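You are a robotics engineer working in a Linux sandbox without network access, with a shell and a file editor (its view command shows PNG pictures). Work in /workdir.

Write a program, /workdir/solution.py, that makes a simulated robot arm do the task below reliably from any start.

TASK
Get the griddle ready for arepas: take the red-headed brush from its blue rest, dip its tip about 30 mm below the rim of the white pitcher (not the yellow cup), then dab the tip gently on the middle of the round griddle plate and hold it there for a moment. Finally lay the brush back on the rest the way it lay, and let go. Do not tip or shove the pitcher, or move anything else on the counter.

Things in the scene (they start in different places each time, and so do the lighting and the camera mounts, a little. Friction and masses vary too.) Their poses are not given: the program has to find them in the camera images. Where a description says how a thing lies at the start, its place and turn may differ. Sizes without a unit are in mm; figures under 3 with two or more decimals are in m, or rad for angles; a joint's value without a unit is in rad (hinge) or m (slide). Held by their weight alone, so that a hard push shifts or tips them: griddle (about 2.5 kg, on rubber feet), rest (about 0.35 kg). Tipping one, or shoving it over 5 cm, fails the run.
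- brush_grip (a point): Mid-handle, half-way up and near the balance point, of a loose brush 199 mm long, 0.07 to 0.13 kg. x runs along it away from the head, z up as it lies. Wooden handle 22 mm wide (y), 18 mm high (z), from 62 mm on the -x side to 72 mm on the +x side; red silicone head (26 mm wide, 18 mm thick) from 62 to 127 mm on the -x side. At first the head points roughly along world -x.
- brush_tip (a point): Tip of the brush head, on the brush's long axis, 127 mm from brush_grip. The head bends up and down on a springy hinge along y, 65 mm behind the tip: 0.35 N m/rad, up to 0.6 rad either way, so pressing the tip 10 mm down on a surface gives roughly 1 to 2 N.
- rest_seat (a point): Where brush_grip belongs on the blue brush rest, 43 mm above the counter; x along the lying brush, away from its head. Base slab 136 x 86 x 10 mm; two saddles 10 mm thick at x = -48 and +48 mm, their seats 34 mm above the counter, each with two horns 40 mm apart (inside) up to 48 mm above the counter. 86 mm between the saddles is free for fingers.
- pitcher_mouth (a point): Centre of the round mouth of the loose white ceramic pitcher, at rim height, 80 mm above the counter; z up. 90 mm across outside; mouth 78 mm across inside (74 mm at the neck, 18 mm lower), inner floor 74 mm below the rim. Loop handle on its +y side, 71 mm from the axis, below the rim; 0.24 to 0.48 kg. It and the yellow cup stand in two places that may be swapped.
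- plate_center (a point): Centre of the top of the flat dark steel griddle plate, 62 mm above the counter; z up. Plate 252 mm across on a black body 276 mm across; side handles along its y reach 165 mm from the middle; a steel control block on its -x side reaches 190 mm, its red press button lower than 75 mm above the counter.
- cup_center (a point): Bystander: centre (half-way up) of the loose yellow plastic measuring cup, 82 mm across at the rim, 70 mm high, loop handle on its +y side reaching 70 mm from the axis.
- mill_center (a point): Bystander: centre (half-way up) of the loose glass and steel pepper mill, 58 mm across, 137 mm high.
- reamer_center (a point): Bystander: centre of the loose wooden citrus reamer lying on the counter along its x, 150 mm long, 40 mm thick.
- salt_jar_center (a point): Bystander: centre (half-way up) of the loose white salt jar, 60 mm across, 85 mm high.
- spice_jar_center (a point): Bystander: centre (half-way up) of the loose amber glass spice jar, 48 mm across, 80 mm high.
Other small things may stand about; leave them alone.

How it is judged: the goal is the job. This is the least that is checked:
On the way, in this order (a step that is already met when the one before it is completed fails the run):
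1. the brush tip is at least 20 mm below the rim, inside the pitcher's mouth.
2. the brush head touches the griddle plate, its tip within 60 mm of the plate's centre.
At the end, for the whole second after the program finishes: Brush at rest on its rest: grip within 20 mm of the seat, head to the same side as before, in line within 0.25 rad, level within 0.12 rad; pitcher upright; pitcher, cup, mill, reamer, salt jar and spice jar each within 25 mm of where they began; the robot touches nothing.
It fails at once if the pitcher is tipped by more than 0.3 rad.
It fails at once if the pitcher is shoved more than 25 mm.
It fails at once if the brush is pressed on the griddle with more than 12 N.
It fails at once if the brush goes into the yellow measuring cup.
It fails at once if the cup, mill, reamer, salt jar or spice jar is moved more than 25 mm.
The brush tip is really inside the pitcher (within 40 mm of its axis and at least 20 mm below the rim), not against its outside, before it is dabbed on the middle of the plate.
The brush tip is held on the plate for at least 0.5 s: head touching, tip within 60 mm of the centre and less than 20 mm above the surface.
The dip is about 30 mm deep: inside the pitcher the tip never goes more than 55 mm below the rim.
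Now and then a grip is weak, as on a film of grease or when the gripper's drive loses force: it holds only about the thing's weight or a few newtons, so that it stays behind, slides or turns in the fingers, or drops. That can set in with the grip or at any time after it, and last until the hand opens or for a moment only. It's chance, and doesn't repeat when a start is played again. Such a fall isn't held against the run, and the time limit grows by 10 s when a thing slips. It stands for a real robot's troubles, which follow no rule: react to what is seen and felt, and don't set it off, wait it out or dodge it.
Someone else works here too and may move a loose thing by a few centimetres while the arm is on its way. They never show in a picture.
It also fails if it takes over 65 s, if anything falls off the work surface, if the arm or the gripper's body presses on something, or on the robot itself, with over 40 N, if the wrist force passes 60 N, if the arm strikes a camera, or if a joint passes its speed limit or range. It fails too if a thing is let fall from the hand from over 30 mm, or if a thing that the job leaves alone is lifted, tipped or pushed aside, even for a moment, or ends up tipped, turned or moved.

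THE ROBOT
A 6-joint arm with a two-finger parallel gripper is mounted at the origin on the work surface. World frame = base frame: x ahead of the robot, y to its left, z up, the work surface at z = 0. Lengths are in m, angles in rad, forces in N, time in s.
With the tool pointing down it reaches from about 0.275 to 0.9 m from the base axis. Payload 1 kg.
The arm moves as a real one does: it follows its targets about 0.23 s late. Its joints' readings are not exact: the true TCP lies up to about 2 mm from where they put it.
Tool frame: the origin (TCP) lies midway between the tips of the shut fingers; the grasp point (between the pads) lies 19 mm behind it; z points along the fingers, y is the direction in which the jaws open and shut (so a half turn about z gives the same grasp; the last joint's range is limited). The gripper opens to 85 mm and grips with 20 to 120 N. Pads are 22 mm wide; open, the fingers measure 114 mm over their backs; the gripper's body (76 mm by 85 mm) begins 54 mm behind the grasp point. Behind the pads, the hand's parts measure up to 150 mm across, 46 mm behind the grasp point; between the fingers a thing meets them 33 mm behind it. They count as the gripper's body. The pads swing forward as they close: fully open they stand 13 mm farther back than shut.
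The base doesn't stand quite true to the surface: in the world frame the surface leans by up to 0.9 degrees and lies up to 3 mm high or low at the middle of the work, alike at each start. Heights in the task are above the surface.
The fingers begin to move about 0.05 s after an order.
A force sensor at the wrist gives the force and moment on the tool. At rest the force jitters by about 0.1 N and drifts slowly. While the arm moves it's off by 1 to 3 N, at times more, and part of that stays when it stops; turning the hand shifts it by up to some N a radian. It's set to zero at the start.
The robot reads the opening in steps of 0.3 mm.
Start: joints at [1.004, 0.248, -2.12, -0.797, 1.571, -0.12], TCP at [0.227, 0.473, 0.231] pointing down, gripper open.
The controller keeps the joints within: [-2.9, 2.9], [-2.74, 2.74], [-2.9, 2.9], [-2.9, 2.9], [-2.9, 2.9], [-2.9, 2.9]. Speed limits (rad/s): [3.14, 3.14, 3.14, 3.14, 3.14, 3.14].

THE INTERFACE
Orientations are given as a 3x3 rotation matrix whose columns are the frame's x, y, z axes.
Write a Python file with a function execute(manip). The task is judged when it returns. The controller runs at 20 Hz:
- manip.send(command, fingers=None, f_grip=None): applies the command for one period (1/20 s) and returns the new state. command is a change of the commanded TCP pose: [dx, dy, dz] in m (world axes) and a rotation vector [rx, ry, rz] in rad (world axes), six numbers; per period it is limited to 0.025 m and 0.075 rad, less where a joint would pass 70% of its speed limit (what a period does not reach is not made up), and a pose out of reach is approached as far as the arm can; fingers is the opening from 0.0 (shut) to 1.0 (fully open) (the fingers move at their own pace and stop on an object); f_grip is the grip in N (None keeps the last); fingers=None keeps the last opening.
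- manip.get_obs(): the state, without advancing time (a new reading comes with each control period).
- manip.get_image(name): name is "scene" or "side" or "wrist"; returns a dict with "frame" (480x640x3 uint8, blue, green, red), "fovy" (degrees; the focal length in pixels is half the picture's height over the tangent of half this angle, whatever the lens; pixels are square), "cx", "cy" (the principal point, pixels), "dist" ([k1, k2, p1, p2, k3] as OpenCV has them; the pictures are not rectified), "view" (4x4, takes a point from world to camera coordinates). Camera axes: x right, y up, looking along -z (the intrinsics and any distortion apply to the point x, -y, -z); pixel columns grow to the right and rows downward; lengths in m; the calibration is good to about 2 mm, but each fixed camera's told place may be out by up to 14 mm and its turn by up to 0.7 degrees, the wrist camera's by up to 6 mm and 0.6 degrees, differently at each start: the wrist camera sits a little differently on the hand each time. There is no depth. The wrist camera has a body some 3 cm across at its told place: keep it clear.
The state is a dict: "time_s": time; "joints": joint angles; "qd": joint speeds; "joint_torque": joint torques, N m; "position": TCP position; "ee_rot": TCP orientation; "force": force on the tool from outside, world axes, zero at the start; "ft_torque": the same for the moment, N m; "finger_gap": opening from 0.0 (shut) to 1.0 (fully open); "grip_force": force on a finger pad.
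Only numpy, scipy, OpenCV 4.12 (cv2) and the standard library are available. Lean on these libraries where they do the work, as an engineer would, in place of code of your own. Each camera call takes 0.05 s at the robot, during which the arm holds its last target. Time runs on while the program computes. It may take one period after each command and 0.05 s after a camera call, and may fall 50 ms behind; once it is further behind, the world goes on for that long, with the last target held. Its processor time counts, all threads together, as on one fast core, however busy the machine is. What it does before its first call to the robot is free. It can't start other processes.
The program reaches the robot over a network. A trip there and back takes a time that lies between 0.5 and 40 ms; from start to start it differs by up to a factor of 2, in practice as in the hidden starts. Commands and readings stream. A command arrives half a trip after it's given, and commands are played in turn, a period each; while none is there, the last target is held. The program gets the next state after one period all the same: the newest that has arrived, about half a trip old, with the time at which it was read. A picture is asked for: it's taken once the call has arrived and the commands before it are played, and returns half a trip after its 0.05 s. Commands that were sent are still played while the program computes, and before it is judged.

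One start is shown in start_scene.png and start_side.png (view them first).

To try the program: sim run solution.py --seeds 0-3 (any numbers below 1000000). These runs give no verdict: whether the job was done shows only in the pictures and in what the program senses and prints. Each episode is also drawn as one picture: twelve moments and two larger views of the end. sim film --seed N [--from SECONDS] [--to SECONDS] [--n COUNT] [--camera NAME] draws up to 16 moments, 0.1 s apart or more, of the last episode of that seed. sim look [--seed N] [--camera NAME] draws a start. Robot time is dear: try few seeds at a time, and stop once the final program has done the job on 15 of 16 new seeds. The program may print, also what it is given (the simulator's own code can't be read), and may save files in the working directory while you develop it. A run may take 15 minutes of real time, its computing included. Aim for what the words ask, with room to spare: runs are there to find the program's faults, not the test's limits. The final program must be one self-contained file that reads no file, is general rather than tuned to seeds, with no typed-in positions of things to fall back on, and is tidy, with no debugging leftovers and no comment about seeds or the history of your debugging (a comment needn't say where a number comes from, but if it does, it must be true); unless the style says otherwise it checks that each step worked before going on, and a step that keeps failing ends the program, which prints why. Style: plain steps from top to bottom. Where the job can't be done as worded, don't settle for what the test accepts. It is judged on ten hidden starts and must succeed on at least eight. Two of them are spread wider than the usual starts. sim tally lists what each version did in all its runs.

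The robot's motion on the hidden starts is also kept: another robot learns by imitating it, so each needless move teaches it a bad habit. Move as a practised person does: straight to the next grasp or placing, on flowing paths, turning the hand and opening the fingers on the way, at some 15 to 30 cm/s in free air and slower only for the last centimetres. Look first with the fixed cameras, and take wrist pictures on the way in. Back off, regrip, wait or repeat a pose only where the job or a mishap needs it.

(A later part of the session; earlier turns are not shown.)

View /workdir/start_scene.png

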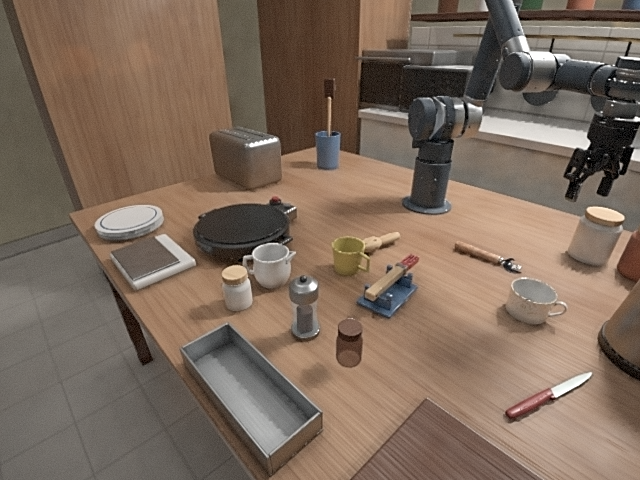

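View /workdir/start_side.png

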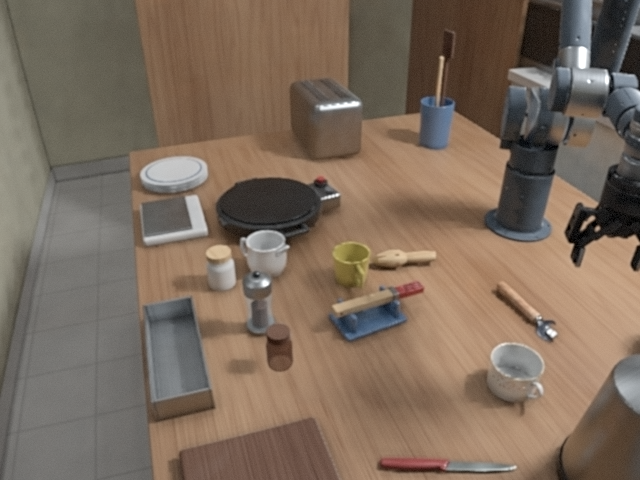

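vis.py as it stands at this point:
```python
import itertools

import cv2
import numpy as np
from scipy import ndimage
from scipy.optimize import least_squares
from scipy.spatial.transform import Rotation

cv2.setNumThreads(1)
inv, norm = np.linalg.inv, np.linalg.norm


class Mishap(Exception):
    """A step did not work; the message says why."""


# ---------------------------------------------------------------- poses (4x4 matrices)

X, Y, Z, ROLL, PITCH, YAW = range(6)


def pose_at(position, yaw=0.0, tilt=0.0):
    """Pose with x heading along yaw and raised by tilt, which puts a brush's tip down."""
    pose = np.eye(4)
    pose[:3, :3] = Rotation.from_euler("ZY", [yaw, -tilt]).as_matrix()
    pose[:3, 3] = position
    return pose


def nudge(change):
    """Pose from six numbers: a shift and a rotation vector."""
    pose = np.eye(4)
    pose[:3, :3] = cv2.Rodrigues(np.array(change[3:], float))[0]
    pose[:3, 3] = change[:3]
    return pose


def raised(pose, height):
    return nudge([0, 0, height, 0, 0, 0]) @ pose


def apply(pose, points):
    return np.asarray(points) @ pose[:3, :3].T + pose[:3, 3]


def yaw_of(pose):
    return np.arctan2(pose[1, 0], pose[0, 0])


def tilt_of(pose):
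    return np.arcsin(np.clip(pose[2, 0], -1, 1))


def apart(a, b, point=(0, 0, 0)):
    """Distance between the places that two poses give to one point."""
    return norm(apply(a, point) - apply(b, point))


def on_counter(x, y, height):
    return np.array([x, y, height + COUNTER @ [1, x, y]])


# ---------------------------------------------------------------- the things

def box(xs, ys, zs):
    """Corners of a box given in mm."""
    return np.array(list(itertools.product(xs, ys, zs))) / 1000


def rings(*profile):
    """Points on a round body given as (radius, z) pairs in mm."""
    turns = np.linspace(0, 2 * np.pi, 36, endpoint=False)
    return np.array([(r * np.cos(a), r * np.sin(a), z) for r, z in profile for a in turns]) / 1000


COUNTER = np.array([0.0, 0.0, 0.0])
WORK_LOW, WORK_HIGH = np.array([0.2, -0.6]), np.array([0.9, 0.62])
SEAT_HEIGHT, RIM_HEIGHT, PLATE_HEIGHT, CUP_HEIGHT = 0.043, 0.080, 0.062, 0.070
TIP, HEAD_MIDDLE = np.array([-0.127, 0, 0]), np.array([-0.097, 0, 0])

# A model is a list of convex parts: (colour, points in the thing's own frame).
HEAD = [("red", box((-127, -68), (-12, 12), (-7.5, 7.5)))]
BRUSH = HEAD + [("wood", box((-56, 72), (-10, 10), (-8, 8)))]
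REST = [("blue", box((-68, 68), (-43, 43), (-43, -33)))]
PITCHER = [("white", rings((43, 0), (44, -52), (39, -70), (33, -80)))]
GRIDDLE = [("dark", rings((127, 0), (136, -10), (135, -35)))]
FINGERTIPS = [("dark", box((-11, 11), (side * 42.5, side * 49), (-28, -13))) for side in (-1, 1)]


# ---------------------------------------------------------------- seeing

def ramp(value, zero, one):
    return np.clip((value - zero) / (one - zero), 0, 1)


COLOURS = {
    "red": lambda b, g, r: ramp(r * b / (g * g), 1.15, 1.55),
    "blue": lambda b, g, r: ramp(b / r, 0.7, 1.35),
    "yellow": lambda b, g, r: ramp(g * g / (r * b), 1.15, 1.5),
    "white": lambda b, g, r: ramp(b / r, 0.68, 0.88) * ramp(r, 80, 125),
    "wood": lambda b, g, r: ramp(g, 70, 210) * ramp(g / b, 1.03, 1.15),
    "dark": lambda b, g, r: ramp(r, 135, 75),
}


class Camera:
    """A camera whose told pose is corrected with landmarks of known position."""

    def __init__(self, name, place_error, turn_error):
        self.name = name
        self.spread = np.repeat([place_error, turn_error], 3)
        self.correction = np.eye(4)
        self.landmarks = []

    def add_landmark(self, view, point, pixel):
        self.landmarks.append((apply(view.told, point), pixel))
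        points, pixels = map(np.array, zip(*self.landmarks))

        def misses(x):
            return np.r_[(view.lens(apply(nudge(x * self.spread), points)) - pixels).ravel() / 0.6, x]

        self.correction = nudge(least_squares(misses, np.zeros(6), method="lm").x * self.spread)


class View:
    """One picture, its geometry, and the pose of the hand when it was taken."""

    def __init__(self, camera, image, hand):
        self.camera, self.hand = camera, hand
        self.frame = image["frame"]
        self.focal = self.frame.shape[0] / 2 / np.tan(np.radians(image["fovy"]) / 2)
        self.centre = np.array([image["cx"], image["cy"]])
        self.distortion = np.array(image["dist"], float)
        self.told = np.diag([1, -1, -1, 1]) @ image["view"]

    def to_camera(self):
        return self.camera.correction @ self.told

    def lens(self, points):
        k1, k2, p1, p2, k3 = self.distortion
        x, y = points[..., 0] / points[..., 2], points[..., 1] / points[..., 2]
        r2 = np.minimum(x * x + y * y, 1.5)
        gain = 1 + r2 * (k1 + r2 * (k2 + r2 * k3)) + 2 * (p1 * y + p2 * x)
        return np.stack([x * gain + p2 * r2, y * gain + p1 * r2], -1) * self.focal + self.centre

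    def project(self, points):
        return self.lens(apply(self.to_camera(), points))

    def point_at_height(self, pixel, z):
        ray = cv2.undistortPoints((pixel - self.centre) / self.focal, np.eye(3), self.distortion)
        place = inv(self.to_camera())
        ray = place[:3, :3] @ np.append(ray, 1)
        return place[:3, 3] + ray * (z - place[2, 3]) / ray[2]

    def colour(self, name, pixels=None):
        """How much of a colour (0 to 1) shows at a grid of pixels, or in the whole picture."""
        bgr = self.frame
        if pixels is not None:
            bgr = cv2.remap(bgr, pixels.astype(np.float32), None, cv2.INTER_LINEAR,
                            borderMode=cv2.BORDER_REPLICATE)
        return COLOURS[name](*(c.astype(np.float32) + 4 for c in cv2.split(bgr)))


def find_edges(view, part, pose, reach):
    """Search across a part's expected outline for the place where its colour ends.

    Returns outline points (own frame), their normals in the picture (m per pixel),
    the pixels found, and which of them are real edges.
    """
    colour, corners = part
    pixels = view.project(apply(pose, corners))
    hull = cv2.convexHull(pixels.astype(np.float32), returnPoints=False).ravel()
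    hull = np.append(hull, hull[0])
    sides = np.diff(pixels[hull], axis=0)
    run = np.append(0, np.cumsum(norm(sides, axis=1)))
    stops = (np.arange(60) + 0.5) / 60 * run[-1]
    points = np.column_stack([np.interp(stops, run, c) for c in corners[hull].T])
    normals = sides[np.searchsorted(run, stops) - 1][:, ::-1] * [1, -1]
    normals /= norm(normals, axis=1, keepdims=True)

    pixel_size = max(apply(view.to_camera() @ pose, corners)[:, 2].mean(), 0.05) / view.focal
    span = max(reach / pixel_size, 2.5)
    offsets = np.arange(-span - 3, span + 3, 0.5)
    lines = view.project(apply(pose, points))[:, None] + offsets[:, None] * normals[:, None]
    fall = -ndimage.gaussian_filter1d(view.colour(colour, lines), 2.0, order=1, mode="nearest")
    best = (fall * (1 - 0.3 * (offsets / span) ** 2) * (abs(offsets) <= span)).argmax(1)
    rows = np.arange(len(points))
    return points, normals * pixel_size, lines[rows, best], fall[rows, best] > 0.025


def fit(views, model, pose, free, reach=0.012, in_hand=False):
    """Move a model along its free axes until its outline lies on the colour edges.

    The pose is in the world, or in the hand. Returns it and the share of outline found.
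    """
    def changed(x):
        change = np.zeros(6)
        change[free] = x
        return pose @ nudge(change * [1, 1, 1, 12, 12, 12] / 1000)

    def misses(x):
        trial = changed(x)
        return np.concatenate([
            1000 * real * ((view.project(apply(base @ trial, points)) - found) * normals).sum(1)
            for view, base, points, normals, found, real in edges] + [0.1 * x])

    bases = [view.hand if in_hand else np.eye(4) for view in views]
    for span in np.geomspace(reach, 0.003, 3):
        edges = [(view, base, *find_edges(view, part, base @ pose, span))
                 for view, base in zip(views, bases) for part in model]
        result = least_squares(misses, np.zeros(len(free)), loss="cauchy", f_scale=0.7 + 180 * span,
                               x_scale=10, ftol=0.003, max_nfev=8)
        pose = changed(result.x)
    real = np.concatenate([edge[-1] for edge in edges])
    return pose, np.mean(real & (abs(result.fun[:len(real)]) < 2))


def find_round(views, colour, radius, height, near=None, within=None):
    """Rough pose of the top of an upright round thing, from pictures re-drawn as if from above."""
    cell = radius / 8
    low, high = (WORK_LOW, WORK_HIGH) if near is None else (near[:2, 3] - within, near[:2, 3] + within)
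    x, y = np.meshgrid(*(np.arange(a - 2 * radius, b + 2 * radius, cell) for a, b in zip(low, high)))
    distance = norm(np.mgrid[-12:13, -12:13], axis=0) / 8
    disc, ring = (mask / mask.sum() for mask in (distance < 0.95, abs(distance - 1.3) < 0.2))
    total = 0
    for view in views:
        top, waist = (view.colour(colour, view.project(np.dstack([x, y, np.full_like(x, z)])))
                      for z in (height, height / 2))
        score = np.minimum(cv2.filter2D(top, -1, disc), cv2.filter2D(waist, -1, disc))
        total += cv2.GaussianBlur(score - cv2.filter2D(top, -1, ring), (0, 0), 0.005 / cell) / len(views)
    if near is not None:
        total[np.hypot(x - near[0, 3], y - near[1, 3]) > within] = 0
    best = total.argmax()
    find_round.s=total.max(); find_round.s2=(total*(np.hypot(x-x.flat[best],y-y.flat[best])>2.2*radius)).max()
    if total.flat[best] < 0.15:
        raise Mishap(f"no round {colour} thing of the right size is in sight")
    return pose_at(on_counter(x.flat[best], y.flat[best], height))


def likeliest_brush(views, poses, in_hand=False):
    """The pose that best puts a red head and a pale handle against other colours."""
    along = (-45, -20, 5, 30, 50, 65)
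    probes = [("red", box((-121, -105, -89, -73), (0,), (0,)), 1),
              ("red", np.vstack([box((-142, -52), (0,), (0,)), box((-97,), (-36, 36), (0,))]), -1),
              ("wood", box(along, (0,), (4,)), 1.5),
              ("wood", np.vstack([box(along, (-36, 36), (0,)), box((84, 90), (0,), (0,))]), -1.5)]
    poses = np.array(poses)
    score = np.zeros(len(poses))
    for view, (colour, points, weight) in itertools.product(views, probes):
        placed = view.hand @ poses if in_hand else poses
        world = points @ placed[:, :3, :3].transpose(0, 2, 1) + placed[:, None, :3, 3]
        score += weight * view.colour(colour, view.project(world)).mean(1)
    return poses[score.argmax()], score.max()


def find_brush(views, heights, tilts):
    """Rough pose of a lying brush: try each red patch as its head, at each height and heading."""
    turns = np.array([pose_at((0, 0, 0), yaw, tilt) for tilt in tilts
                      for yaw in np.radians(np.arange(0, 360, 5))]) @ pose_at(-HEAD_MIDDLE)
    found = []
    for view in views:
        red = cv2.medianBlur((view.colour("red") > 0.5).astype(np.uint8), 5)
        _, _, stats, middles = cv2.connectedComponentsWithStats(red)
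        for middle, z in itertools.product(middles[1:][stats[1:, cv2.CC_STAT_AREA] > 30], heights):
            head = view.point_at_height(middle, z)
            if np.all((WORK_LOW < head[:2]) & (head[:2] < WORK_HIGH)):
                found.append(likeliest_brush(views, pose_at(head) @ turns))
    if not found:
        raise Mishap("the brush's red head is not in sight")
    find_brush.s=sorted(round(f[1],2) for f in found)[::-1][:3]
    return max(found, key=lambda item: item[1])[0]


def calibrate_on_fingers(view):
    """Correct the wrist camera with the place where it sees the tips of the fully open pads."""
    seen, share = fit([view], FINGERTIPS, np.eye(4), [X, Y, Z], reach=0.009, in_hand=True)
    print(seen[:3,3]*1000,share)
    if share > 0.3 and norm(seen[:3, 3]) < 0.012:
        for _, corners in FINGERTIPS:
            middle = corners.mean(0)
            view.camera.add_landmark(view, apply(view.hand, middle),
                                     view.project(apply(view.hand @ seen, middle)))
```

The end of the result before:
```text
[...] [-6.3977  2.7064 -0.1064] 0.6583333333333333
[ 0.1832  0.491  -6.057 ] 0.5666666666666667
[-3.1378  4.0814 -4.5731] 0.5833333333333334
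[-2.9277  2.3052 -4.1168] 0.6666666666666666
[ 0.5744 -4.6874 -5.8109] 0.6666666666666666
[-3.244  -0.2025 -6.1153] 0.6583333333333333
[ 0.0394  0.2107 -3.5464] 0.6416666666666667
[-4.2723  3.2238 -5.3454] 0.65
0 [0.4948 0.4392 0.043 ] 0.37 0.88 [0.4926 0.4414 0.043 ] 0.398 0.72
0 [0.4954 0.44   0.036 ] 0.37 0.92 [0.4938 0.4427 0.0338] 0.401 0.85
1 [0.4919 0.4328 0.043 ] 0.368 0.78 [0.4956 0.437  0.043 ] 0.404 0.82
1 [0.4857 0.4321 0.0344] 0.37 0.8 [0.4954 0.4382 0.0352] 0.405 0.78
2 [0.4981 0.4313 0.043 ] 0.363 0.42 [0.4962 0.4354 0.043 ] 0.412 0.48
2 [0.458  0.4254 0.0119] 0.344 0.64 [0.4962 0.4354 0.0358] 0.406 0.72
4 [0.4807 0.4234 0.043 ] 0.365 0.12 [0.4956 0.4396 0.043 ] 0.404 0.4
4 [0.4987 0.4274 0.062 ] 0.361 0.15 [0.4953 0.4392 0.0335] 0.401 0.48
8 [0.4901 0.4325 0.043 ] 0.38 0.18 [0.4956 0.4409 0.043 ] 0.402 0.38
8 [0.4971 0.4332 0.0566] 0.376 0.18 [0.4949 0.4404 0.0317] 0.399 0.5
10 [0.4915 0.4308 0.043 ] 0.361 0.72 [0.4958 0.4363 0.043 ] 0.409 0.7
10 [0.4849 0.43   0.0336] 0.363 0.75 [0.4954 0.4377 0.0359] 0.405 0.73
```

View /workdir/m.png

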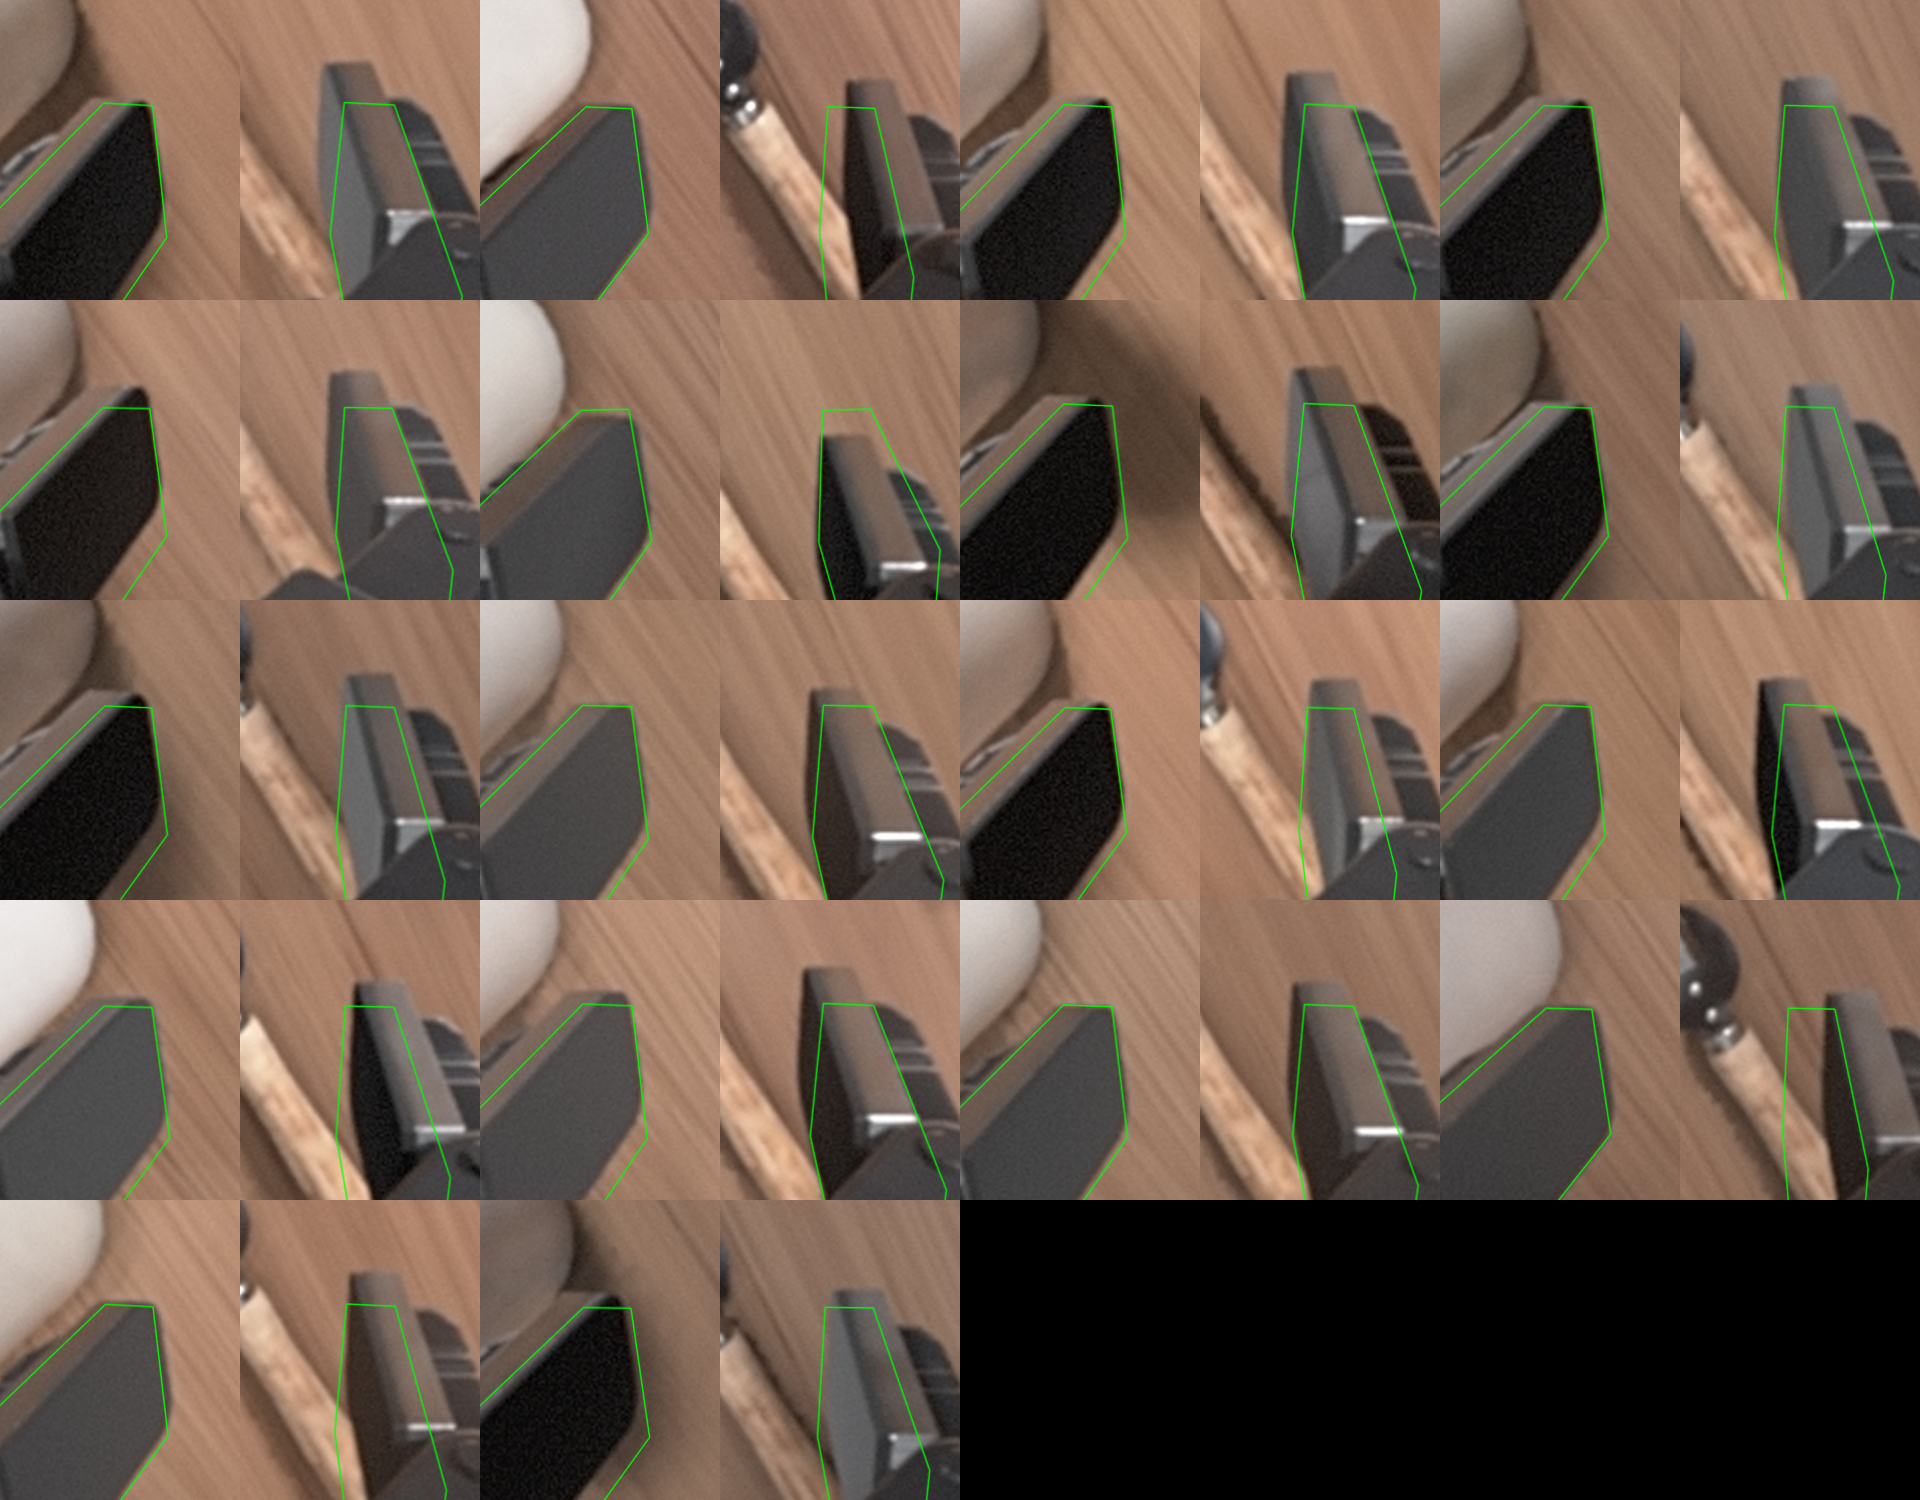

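```bash
cd /workdir; python3 - <<'E'
s=open('vis.py').read()
s=s[:s.index('def calibrate_on_fingers')]
s=''.join(l for l in s.splitlines(True) if 'find_round.s' not in l and 'find_brush.s' not in l)
s=s.replace('''    def add_landmark(self, view, point, pixel):
        self.landmarks.append((apply(view.told, point), pixel))
''','''    def correct(self, view, true_points, seen_points):
        self.landmarks += zip(apply(view.told, true_points), view.project(seen_points))
''').replace('box((-11, 11), (side * 42.5, side * 49), (-28, -13))','box((-10.5, 10.5), (side * 42.5, side * 49), (-28, -13.5))')
s='''"""Dip the brush in the pitcher, dab it on the griddle plate and lay it back on its rest."""
'''+s+'''# ---------------------------------------------------------------- moving

PERIOD = 0.05
FAST, SLOW, CREEP = 0.30, 0.09, 0.02        # m/s
ACCELERATION, BRAKING = 1.0, 0.6            # m/s^2
LEVER = 0.24                                # a radian of turn counts as this much path, m
HAND_DOWN = np.diag([1.0, -1.0, -1.0, 1.0])
START = pose_at((0.227, 0.473, 0.231), 1.124) @ HAND_DOWN
OPEN, EMPTY, GRIP_FORCE = 0.6, 0.12, 70
CARRY_HEIGHT = 0.175                        # clears the pepper mill


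class Robot:
    """The arm, its cameras, and the pose of the brush in its hand (held)."""

    def __init__(self, manip):
        self.manip = manip
        self.cameras = {"scene": Camera(0.007, 0.006), "side": Camera(0.007, 0.006),
                        "wrist": Camera(0.003, 0.005)}
        self.state = manip.get_obs()
        self.target = START
        self.velocity = np.zeros(6)
        self.forces = [0.0]
        self.held = None

    def hand(self):
        pose = pose_at(self.state["position"])
        pose[:3, :3] = self.state["ee_rot"]
        return pose

    def look(self, *names):
        views = []
        for name in names:
            image = self.manip.get_image(name)
            self.state = self.manip.get_obs()
            views.append(View(self.cameras[name], image, self.hand()))
        return views

    def lift_force(self, periods=3):
        return np.mean(self.forces[-periods:])

    def step(self, target, fingers=None):
        turn = Rotation.from_matrix(target[:3, :3] @ self.target[:3, :3].T).as_rotvec()
        self.state = self.manip.send(np.r_[(target - self.target)[:3, 3], turn], fingers, GRIP_FORCE)
        self.target = target
        self.forces.append(self.state["force"][2])
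        if self.held is not None and self.state["finger_gap"] < EMPTY:
            self.held = None
            raise Mishap("the brush slipped out of the fingers")

    def wait(self, seconds, fingers=None, until=lambda: False):
        self.velocity = np.zeros(6)
        for _ in range(round(seconds / PERIOD)):
            self.step(self.target, fingers)
            if until():
                break

    def settle(self, within=0.003):
        """Let the arm catch up with its target."""
        self.wait(0.8, until=lambda: apart(self.hand(), self.target) < within)
        if apart(self.hand(), self.target) > 0.005:
            self.target = self.hand()
            raise Mishap("the arm did not reach its target")

    def move(self, goal, speed=FAST, blend=0.0, fingers=None, until=lambda: False):
        """Steer the hand, or the held brush's tip, straight to a hand pose.

        With a blend distance it returns that much early, still moving, so the next move
        rounds the corner.
        """
        pivot = np.zeros(3) if self.held is None else apply(self.held, TIP)
        while not until():
            point = apply(self.target, pivot)
            turn = Rotation.from_matrix(goal[:3, :3] @ self.target[:3, :3].T).as_rotvec()
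            error = np.r_[apply(goal, pivot) - point, LEVER * turn]
            distance = norm(error)
            if distance < max(blend, 1e-4):
                return
            pace = min(speed, np.sqrt(2 * BRAKING * distance), distance / PERIOD)
            change = error / distance * pace - self.velocity
            self.velocity += change * min(1, ACCELERATION * PERIOD / max(norm(change), 1e-9))
            shift, turn = np.split(self.velocity * PERIOD, 2)
            self.step(nudge(np.r_[point + shift, turn / LEVER]) @ pose_at(-point) @ self.target, fingers)

    def carry(self, brush, *args, **kwargs):
        """Move so that the held brush gets the given pose."""
        self.move(brush @ inv(self.held), *args, **kwargs)

    def rise(self, fingers=None):
        """Go straight up until the hand and the brush can swing away above everything."""
        lowest = self.target[2, 3] + 0.019
        if self.held is not None:
            lowest = min(lowest, apply(self.target @ self.held, TIP)[2])
        if lowest < CARRY_HEIGHT - 0.02:
            self.move(raised(self.target, CARRY_HEIGHT + 0.01 - lowest), blend=0.045, fingers=fingers)


# ---------------------------------------------------------------- the job

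DIP_DEPTH, DIP_TILT, DAB_TILT = 0.031, 1.1, 0.5
FLAT, IN_JAWS = [X, Y, YAW], [X, Z, PITCH]


class Slip(Mishap):
    """The brush is still in the fingers but needs a new grip."""


def tip_at(point, yaw, tilt):
    """Pose of the brush with its tip at a point."""
    return pose_at(point, yaw, tilt) @ pose_at(-TIP)


def survey(robot):
    """Find the things in the fixed cameras and calibrate the wrist camera on the open fingers."""
    *views, wrist = robot.look("scene", "side", "wrist")
    pads, share = fit([wrist], FINGERTIPS, np.eye(4), [X, Y, Z], reach=0.009, in_hand=True)
    if share > 0.3 and norm(pads[:3, 3]) < 0.012:
        middles = [corners.mean(0) for _, corners in FINGERTIPS]
        wrist.camera.correct(wrist, apply(wrist.hand, middles), apply(wrist.hand @ pads, middles))

    brush = max((find_brush([view], [SEAT_HEIGHT], [0]) for view in views), key=lambda found: found[1])[0]
    cup = find_round(views, "yellow", 0.039, CUP_HEIGHT)
    return SimpleNamespace(brush=brush, seat=None, calibrated=False,
                           pitcher=find_round(views, "white", 0.044, RIM_HEIGHT, near=cup, within=0.33),
                           plate=find_round(views, "dark", 0.132, PLATE_HEIGHT))


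def look_around(robot, things):
    """Pictures from all cameras. The first time, the fixed ones are calibrated on the rest."""
    robot.settle()
    views = robot.look("scene", "side", "wrist")
    for view in views[:2]:
        if things.seat is not None and not view.camera.landmarks:
            seen, share = fit([view], REST, things.seat, [X, Y], reach=0.025)
            if share > 0.35:
                slab = [(0, 0, -0.038)]
                view.camera.correct(view, apply(things.seat, slab), apply(seen, slab))
    return views


def check_grip(robot, views):
    """Measure the brush in the fingers. Returns whether it has shifted; a big shift is a Slip."""
    held, share = fit(views, BRUSH, robot.held, IN_JAWS, in_hand=True)
    if share < 0.3:
        slips = itertools.product(np.arange(-0.06, 0.061, 0.008), (-0.014, -0.005, 0.004),
                                  np.arange(-0.9, 0.91, 0.075))
        guess, _ = likeliest_brush(views, [robot.held @ pose_at((0, 0, z), 0, turn) @ pose_at((x, 0, 0))
                                           for x, z, turn in slips], in_hand=True)
        other, other_share = fit(views, BRUSH, guess, IN_JAWS, in_hand=True)
        if other_share > share + 0.05:
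            held = other
    shift = apart(held, robot.held, TIP)
    if shift < 0.008:
        return False
    robot.held = held
    if shift > 0.025:
        raise Slip(f"the brush's tip shifted {1000 * shift:.0f} mm in the fingers")
    return True


def hover(robot, brush, height):
    """Carry the brush up, over everything, and down to a height above a pose."""
    if apart(robot.target @ robot.held, raised(brush, height), TIP) > 0.06:
        robot.rise()
        robot.carry(raised(brush, CARRY_HEIGHT - apply(brush, TIP)[2]), blend=0.04)
    robot.carry(raised(brush, height))


def search_for_brush(robot, things):
    """Find a brush that was left behind or dropped, from above with the hand upright."""
    robot.rise(fingers=OPEN)
    robot.move(pose_at(robot.target[:3, 3], yaw_of(robot.target)) @ HAND_DOWN, fingers=OPEN)
    views = look_around(robot, things)
    guess, _ = find_brush(views, np.arange(0.006, 0.12, 0.012), np.arange(-0.6, 0.61, 0.2))
    brush, share = fit(views, BRUSH, guess, [X, Y, Z, PITCH, YAW])
    if share < 0.2:
        raise Mishap("the brush is not in sight")
    return brush


def grasp_pose(brush):
    """Hand pose for the middle of the handle, with the fingertips clear of the counter."""
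    room = brush[2, 3] - on_counter(*brush[:2, 3], 0.004)[2]
    return brush @ pose_at((0, 0, -min(0.017, room))) @ HAND_DOWN


def pick_up(robot, things):
    brush = search_for_brush(robot, things) if things.brush is None else things.brush
    things.brush = None
    robot.move(raised(grasp_pose(brush), 0.115) @ pose_at((-0.015, 0, 0)), blend=0.015, fingers=OPEN)
    robot.move(raised(grasp_pose(brush), 0.05), 0.15, blend=0.04)
    views = robot.look("wrist")
    height = on_counter(*brush[:2, 3], SEAT_HEIGHT)[2]
    brush, share = fit(views, BRUSH, find_brush(views, [height], [0])[0], FLAT)
    if share < 0.4:
        raise Mishap("the wrist camera does not see the brush clearly")
    if things.seat is None:
        seat, share = fit(views, REST, brush, FLAT, reach=0.016)
        if share < 0.3:
            raise Mishap("there is no blue rest under the brush")
        things.seat = seat

    robot.move(raised(grasp_pose(brush), 0.025), 0.2, blend=0.02)
    robot.move(grasp_pose(brush), SLOW)
    robot.settle(0.005)
    robot.wait(1.0, fingers=0.0, until=lambda: robot.state["grip_force"] > 0.7 * GRIP_FORCE)
    if not EMPTY < robot.state["finger_gap"] < 0.33:
        robot.wait(0.3, fingers=OPEN)
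        raise Mishap("the fingers did not close on the handle")
    held = inv(robot.hand()) @ brush
    robot.held = pose_at(held[:3, 3] * [1, 0, 1], 0, tilt_of(held)) @ HAND_DOWN


def dip(robot, things):
    # Leaning the hand sideways, not outward, keeps the arm's wrist high and within its range.
    yaw = np.arctan2(things.pitcher[1, 3], things.pitcher[0, 3]) - 1.1

    def dipped():
        """The slanted head's sunken part is centred in the mouth."""
        tip = apply(pose_at(things.pitcher[:3, 3], yaw), (-0.008, 0, -DIP_DEPTH))
        return tip_at(tip, yaw, DIP_TILT)

    def find_pitcher(views):
        guess = find_round(views, "white", 0.044, RIM_HEIGHT, near=things.pitcher, within=0.09)
        pitcher, share = fit(views, PITCHER, guess, [X, Y])
        if share < 0.25:
            raise Mishap("the pitcher is not seen clearly")
        return pitcher

    for _ in range(3):
        hover(robot, dipped(), DIP_DEPTH + 0.04)
        views = look_around(robot, things)
        shifted = check_grip(robot, views)
        things.pitcher = find_pitcher(views[:2])
        if not shifted:
            break
    else:
        raise Slip("the brush keeps shifting in the fingers")

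    free = robot.lift_force()
    robot.carry(raised(dipped(), DIP_DEPTH + 0.015), 0.15, blend=0.01)
    robot.carry(dipped(), SLOW, until=lambda: robot.lift_force(2) > free + 5)
    views = look_around(robot, things)
    check_grip(robot, views)
    tip = apply(inv(find_pitcher(views[:2])) @ robot.hand() @ robot.held, TIP)
    if norm(tip[:2]) > 0.03 or tip[2] > -0.024:
        raise Mishap("the tip did not get down into the pitcher")
    print(f"dipped {-1000 * tip[2]:.0f} mm deep, {1000 * norm(tip[:2]):.0f} mm from the pitcher's axis")


def dab(robot, things):
    def touching():
        """The lower edge of the tip just meets the plate."""
        return tip_at(apply(things.plate, (0, 0, 0.008)), yaw_of(things.seat), DAB_TILT)

    for _ in range(3):
        hover(robot, touching(), 0.02)
        views = look_around(robot, things)
        shifted = check_grip(robot, views)
        guess = find_round(views[:2], "dark", 0.132, PLATE_HEIGHT, near=things.plate, within=0.06)
        things.plate, _ = fit(views[:2], GRIDDLE, things.plate, [X, Y], reach=0.03)
        if not shifted:
            break
    else:
        raise Slip("the brush keeps shifting in the fingers")

    robot.wait(0.1)
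    free = robot.lift_force(2)
    robot.carry(raised(touching(), 0.005), SLOW, blend=0.003)
    robot.carry(raised(touching(), -0.008), CREEP, until=lambda: robot.lift_force() > free + 3)
    robot.wait(1.0)
    print(f"dabbed with {robot.lift_force(8) - free:.1f} N")


def lay_back(robot, things):
    hover(robot, things.seat, 0.04)
    views = look_around(robot, things)
    check_grip(robot, views)
    seat, share = fit(views[2:], REST, things.seat, FLAT)
    free = robot.lift_force()
    robot.carry(raised(things.seat, 0.008), SLOW, blend=0.004)
    robot.carry(things.seat, 0.04, until=lambda: robot.lift_force(2) > free + 6)
    robot.wait(0.25)
    robot.held = None
    robot.wait(0.6, fingers=OPEN, until=lambda: robot.state["finger_gap"] > 0.45)
    robot.move(raised(robot.target, 0.11))
    views = look_around(robot, things)
    brush, share = fit(views, BRUSH, things.seat, [X, Y, Z, PITCH, YAW])
    offset = inv(things.seat) @ brush
    print("laid", offset[:3, 3], yaw_of(offset), tilt_of(offset))


def execute(manip):
    robot = Robot(manip)
    things = survey(robot)
    for step in (pick_up, dip, dab, lay_back):
        step(robot, things)
'''
s=s.replace('import itertools\n','import itertools\nfrom types import SimpleNamespace\n').replace('self, name, place_error','self, place_error').replace('        self.name = name\n','')
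open('solution.py','w').write(s)
E
cat > devtail.py <<'E'

# ---- dev wrapper
import pickle,sys,traceback,time
_ex,_fit=execute,fit
_D=dict(log=[],pics=[],fits=[])
def fit(views,model,pose,free,reach=0.012,in_hand=False,**k):
    r=_fit(views,model,pose,free,reach,in_hand,**k)
    nm=[n for n in('BRUSH','REST','PITCHER','GRIDDLE','FINGERTIPS','HEAD') if globals().get(n) is model];nm=nm[0] if nm else '?'
    ids=[next(i for i,p in enumerate(_D['pics']) if p[1]['frame'] is v.frame) for v in views]
    who=sys._getframe(1).f_code.co_name
    _D['fits'].append(dict(who=who,nm=nm,ids=ids,cor=[v.camera.correction for v in views],hands=[v.hand for v in views],p0=pose,p=r[0],q=r[1],ih=in_hand))
    pt=TIP if nm=='BRUSH' else (0,0,0)
    print(f"  {_D['pics'][ids[0]][2]['time_s']:.2f} {who} {nm} n{len(views)} q={r[1]:.2f} at",(r[0][:3,3]*1000).round(1),f"y{yaw_of(r[0]):.2f} t{tilt_of(r[0]):.2f} d",((apply(r[0],pt)-apply(pose,pt))*1000).round(1))
    return r
class _M:
    def __init__(s,m):s.m=m
    def get_obs(s):return s.m.get_obs()
    def get_image(s,n):
        i=s.m.get_image(n);_D['pics'].append((n,i,s.m.get_obs()));return i
    def send(s,c,fingers=None,f_grip=None):
        fingers,f_grip=_inject(s.m.get_obs(),fingers,f_grip)
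        o=s.m.send(c,fingers,f_grip);_D['log'].append((o,c,fingers));return o
def _inject(o,f,g):return f,g
def execute(m):
    np.set_printoptions(suppress=True,precision=4)
    try:_ex(_M(m))
    except Exception: print(traceback.format_exc()[-600:])
    k=int(_D['pics'][0][1]['frame'].sum());pickle.dump(_D,open(f'd/run_{k}.pkl','wb'));print('KEY',k)
E
cat > run.sh <<'E'
cat solution.py devtail.py $2 > dev.py; sim run dev.py --seeds $1 > o.txt; awk '/^seed/{s=$2+0} /KEY/{system("mv d/run_"$2".pkl d/r"s".pkl")}' o.txt; cat o.txt
E
bash run.sh 0-2
```

```text
seed 0: ran (1.5 s)
  peaks (forces smoothed over 0.04 s; joint_speed as a share of its limit): {'wrist_N': 0.07, 'joint_speed': 0.0}
  printed:
      0.19 survey FINGERTIPS n1 q=0.61 at [-4.7  3.2 -4.3] y0.00 t0.00 d [-4.7  3.2 -4.3]
    Traceback (most recent call last):
      File "/workdir/dev.py", line 595, in execute
        try:_ex(_M(m))
            ~~~^^^^^^^
      File "/workdir/dev.py", line 567, in execute
        things = survey(robot)
      File "/workdir/dev.py", line 393, in survey
        brush = max((find_brush([view], [SEAT_HEIGHT], [0]) for view in views), key=lambda found: found[1])[0]
                ~~~^^^^^^^^^^^^^^^^^^^^^^^^^^^^^^^^^^^^^^^^^^^^^^^^^^^^^^^^^^^^^^^^^^^^^^^^^^^^^^^^^^^^^^^^
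    ValueError: The truth value of an array with more than one element is ambiguous. Use a.any() or a.all()
    
    KEY 99899285
seed 1: ran (1.47 s)
  peaks (forces smoothed over 0.04 s; joint_speed as a share of its limit): {'wrist_N': 0.07, 'joint_speed': 0.0}
  printed:
      0.17 survey FINGERTIPS n1 q=0.64 at [-3.  -3.4 -2.7] y0.00 t0.00 d [-3.  -3.4 -2.7]
    Traceback (most recent call last):
      File "/workdir/dev.py", line 595, in execute
        try:_ex(_M(m))
            ~~~^^^^^^^
      File "/workdir/dev.py", line 567, in execute
        things = survey(robot)
      File "/workdir/dev.py", line 393, in survey
        brush = max((find_brush([view], [SEAT_HEIGHT], [0]) for view in views), key=lambda found: found[1])[0]
                ~~~^^^^^^^^^^^^^^^^^^^^^^^^^^^^^^^^^^^^^^^^^^^^^^^^^^^^^^^^^^^^^^^^^^^^^^^^^^^^^^^^^^^^^^^^
    ValueError: The truth value of an array with more than one element is ambiguous. Use a.any() or a.all()
    
    KEY 101236503
seed 2: ran (1.48 s)
  peaks (forces smoothed over 0.04 s; joint_speed as a share of its limit): {'wrist_N': 0.07, 'joint_speed': 0.0}
  printed:
      0.18 survey FINGERTIPS n1 q=0.67 at [-7.7  1.8 -0.4] y0.00 t0.00 d [-7.7  1.8 -0.4]
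    Traceback (most recent call last):
      File "/workdir/dev.py", line 595, in execute
        try:_ex(_M(m))
            ~~~^^^^^^^
      File "/workdir/dev.py", line 567, in execute
        things = survey(robot)
      File "/workdir/dev.py", line 393, in survey
        brush = max((find_brush([view], [SEAT_HEIGHT], [0]) for view in views), key=lambda found: found[1])[0]
                ~~~^^^^^^^^^^^^^^^^^^^^^^^^^^^^^^^^^^^^^^^^^^^^^^^^^^^^^^^^^^^^^^^^^^^^^^^^^^^^^^^^^^^^^^^^
    ValueError: The truth value of an array with more than one element is ambiguous. Use a.any() or a.all()
    
    KEY 102211328
3 run
```

```bash
cd /workdir; sed -i 's/key=lambda item: item\[1\])\[0\]/key=lambda item: item[1])/' solution.py; grep -n "item\[1\]" solution.py; bash run.sh 0-2
```

```text
270:    return max(found, key=lambda item: item[1])
seed 0: ran (21.97 s, 0.31 s of it while the program computed)
  peaks (forces smoothed over 0.04 s; joint_speed as a share of its limit): {'wrist_N': 3.86, 'joint_speed': 0.36}
  printed:
      0.19 survey FINGERTIPS n1 q=0.61 at [-4.7  3.2 -4.3] y0.00 t0.00 d [-4.7  3.2 -4.3]
      1.77 pick_up BRUSH n1 q=0.88 at [499.  431.4  43. ] y0.33 t0.00 d [2.9 1.3 0. ]
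      1.77 pick_up REST n1 q=0.78 at [496.4 432.6  43. ] y0.36 t0.00 d [-2.6  1.2  0. ]
      6.33 look_around REST n1 q=0.82 at [474.3 425.2  43. ] y0.36 t0.00 d [-22.   -7.4   0. ]
      6.40 look_around REST n1 q=0.65 at [493.2 432.5  43. ] y0.36 t0.00 d [-3.2 -0.   0. ]
      6.33 check_grip BRUSH n3 q=0.41 at [ -9.2   0.  -10.4] y0.00 t-0.06 d [-8.4  0.  13.4]
      6.33 find_pitcher PITCHER n2 q=0.53 at [531.   38.8  80. ] y0.00 t0.00 d [-2.5 -4.8  0. ]
      6.98 check_grip BRUSH n3 q=0.45 at [ -8.9   0.  -10. ] y0.00 t-0.07 d [0.3 0.  1.2]
      6.98 find_pitcher PITCHER n2 q=0.60 at [530.9  38.8  80. ] y0.00 t0.00 d [ 1.9 -3.5  0. ]
      8.23 check_grip BRUSH n3 q=0.33 at [-10.    0.   -9.8] y0.00 t-0.06 d [-0.9  0.   0. ]
      8.23 find_pitcher PITCHER n2 q=0.46 at [530.7  38.2  80. ] y0.00 t0.00 d [-3.7 -9.6  0. ]
    dipped 30 mm deep, 9 mm from the pitcher's axis
      11.73 check_grip BRUSH n3 q=0.21 at [-14.8   0.   -4.5] y0.00 t-0.02 d [-5.9  0.   0.8]
      11.73 check_grip BRUSH n3 q=0.18 at [-15.2   0.   -6.3] y0.00 t-0.07 d [ 5.1  0.  -9.9]
      11.73 dab GRIDDLE n2 q=0.47 at [ 584.9 -334.2   62. ] y0.00 t0.00 d [5.4 1.8 0. ]
    dabbed with 0.2 N
      18.16 check_grip BRUSH n3 q=0.28 at [ -3.    0.  -12.9] y0.00 t-0.12 d [6.9 0.  5.1]
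      18.16 check_grip BRUSH n3 q=0.28 at [ -3.2   0.  -13.3] y0.00 t-0.13 d [2.1 0.  0.2]
      18.29 lay_back REST n1 q=0.67 at [496.  432.4  43. ] y0.35 t0.00 d [-0.4 -0.2  0. ]
      20.48 lay_back BRUSH n3 q=0.78 at [497.4 435.5  41.5] y0.36 t0.02 d [ 1.   2.9 -4.3]
    laid [ 0.002   0.0023 -0.0015] -0.00034820778415411757 0.022257899953553525
    KEY 99899285
seed 1: ran (9.17 s, 0.12 s of it while the program computed)
  peaks (forces smoothed over 0.04 s; joint_speed as a share of its limit): {'wrist_N': 2.77, 'joint_speed': 0.31}
  printed:
      0.17 survey FINGERTIPS n1 q=0.64 at [-3.  -3.4 -2.7] y0.00 t0.00 d [-3.  -3.4 -2.7]
      2.25 pick_up BRUSH n1 q=0.88 at [524.9 382.3  43. ] y-0.34 t0.00 d [ 3.7 -2.   0. ]
      2.25 pick_up REST n1 q=0.88 at [525.3 384.3  43. ] y-0.36 t0.00 d [0.5 2.  0. ]
      6.46 look_around REST n1 q=0.65 at [533. 385.  43.] y-0.36 t0.00 d [7.7 0.7 0. ]
      6.53 look_around REST n1 q=0.65 at [524.3 381.8  43. ] y-0.36 t0.00 d [-1.1 -2.5  0. ]
      6.46 check_grip BRUSH n3 q=0.34 at [-6.1  0.  -9.9] y0.00 t0.01 d [-6.   0.   3.7]
      6.46 find_pitcher PITCHER n2 q=0.48 at [540.2  93.6  80. ] y0.00 t0.00 d [-2.3 -3.3  0. ]
      7.70 check_grip BRUSH n3 q=0.38 at [ -7.1   0.  -11.3] y0.00 t0.01 d [-7.  0.  3.]
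      7.70 find_pitcher PITCHER n2 q=0.13 at [585.4 139.8  80. ] y0.00 t0.00 d [8.7 9.7 0. ]
    Traceback (most recent call last):
      File "/workdir/dev.py", line 595, in execute
        try:_ex(_M(m))
            ~~~^^^^^^^
      File "/workdir/dev.py", line 569, in execute
        step(robot, things)
        ~~~~^^^^^^^^^^^^^^^
      File "/workdir/dev.py", line 517, in dip
        tip = apply(inv(find_pitcher(views[:2])) @ robot.hand() @ robot.held, TIP)
                        ~~~~~~~~~~~~^^^^^^^^^^^
      File "/workdir/dev.py", line 499, in find_pitcher
        raise Mishap("the pitcher is not seen clearly")
    program.Mishap: the pitcher is not seen clearly
    
    KEY 101236503
seed 2: ran (21.13 s, 0.19 s of it while the program computed)
  peaks (forces smoothed over 0.04 s; joint_speed as a share of its limit): {'wrist_N': 2.84, 'joint_speed': 0.36}; upsets: ['griddle was moved 19 mm at 12.9 s']
  printed:
      0.18 survey FINGERTIPS n1 q=0.67 at [-7.7  1.8 -0.4] y0.00 t0.00 d [-7.7  1.8 -0.4]
      2.26 pick_up BRUSH n1 q=0.68 at [625.8 275.5  43. ] y0.45 t0.00 d [ 4.7 -1.   0. ]
      2.26 pick_up REST n1 q=0.82 at [622.5 274.7  43. ] y0.46 t0.00 d [-3.3 -0.8  0. ]
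      6.38 look_around REST n1 q=0.62 at [617.8 285.8  43. ] y0.46 t0.00 d [-4.7 11.2  0. ]
      6.43 look_around REST n1 q=0.65 at [637.1 289.7  43. ] y0.46 t0.00 d [14.5 15.   0. ]
      6.38 check_grip BRUSH n3 q=0.53 at [-8.8  0.  -7.8] y0.00 t0.01 d [-8.1  0.   6.4]
      6.38 find_pitcher PITCHER n2 q=0.54 at [527.  58.  80.] y0.00 t0.00 d [-8.9 -9.5  0. ]
      7.21 check_grip BRUSH n3 q=0.50 at [-10.2   0.   -7.5] y0.00 t0.01 d [-1.4  0.   0.3]
      7.21 find_pitcher PITCHER n2 q=0.62 at [527.   58.2  80. ] y0.00 t0.00 d [-3.4 -3.3  0. ]
      8.44 check_grip BRUSH n3 q=0.47 at [-10.    0.   -8.1] y0.00 t0.01 d [-1.2  0.   0.1]
      8.44 find_pitcher PITCHER n2 q=0.58 at [526.9  58.2  80. ] y0.00 t0.00 d [ -9.1 -14.5   0. ]
    dipped 30 mm deep, 8 mm from the pitcher's axis
      11.57 check_grip BRUSH n3 q=0.21 at [-8.3  0.  -8. ] y0.00 t0.02 d [ 0.6  0.  -1.4]
      11.57 check_grip BRUSH n3 q=0.18 at [-7.7  0.  -8.1] y0.00 t0.02 d [12.7  0.   4.2]
      11.57 dab GRIDDLE n2 q=0.25 at [ 577.8 -248.1   62. ] y0.00 t0.00 d [-18.2 -44.1   0. ]
    dabbed with -0.5 N
      17.33 check_grip BRUSH n3 q=0.32 at [ -2.3   0.  -13.9] y0.00 t0.00 d [ 6.5  0.  -5. ]
      17.45 lay_back REST n1 q=0.60 at [621.5 275.3  43. ] y0.46 t0.00 d [-1.   0.6  0. ]
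      19.72 lay_back BRUSH n3 q=0.75 at [623.5 275.5  41. ] y0.47 t0.01 d [ 1.6 -0.3 -3.4]
    laid [ 0.0013  0.0002 -0.002 ] 0.009210494847972683 0.011166825229950989
    KEY 102211328
seed 0 drawn, picture: /workdir/pics/film_25_0.png
seed 1 drawn, picture: /workdir/pics/film_25_1.png
seed 2 drawn, picture: /workdir/pics/film_25_2.png
3 run
```

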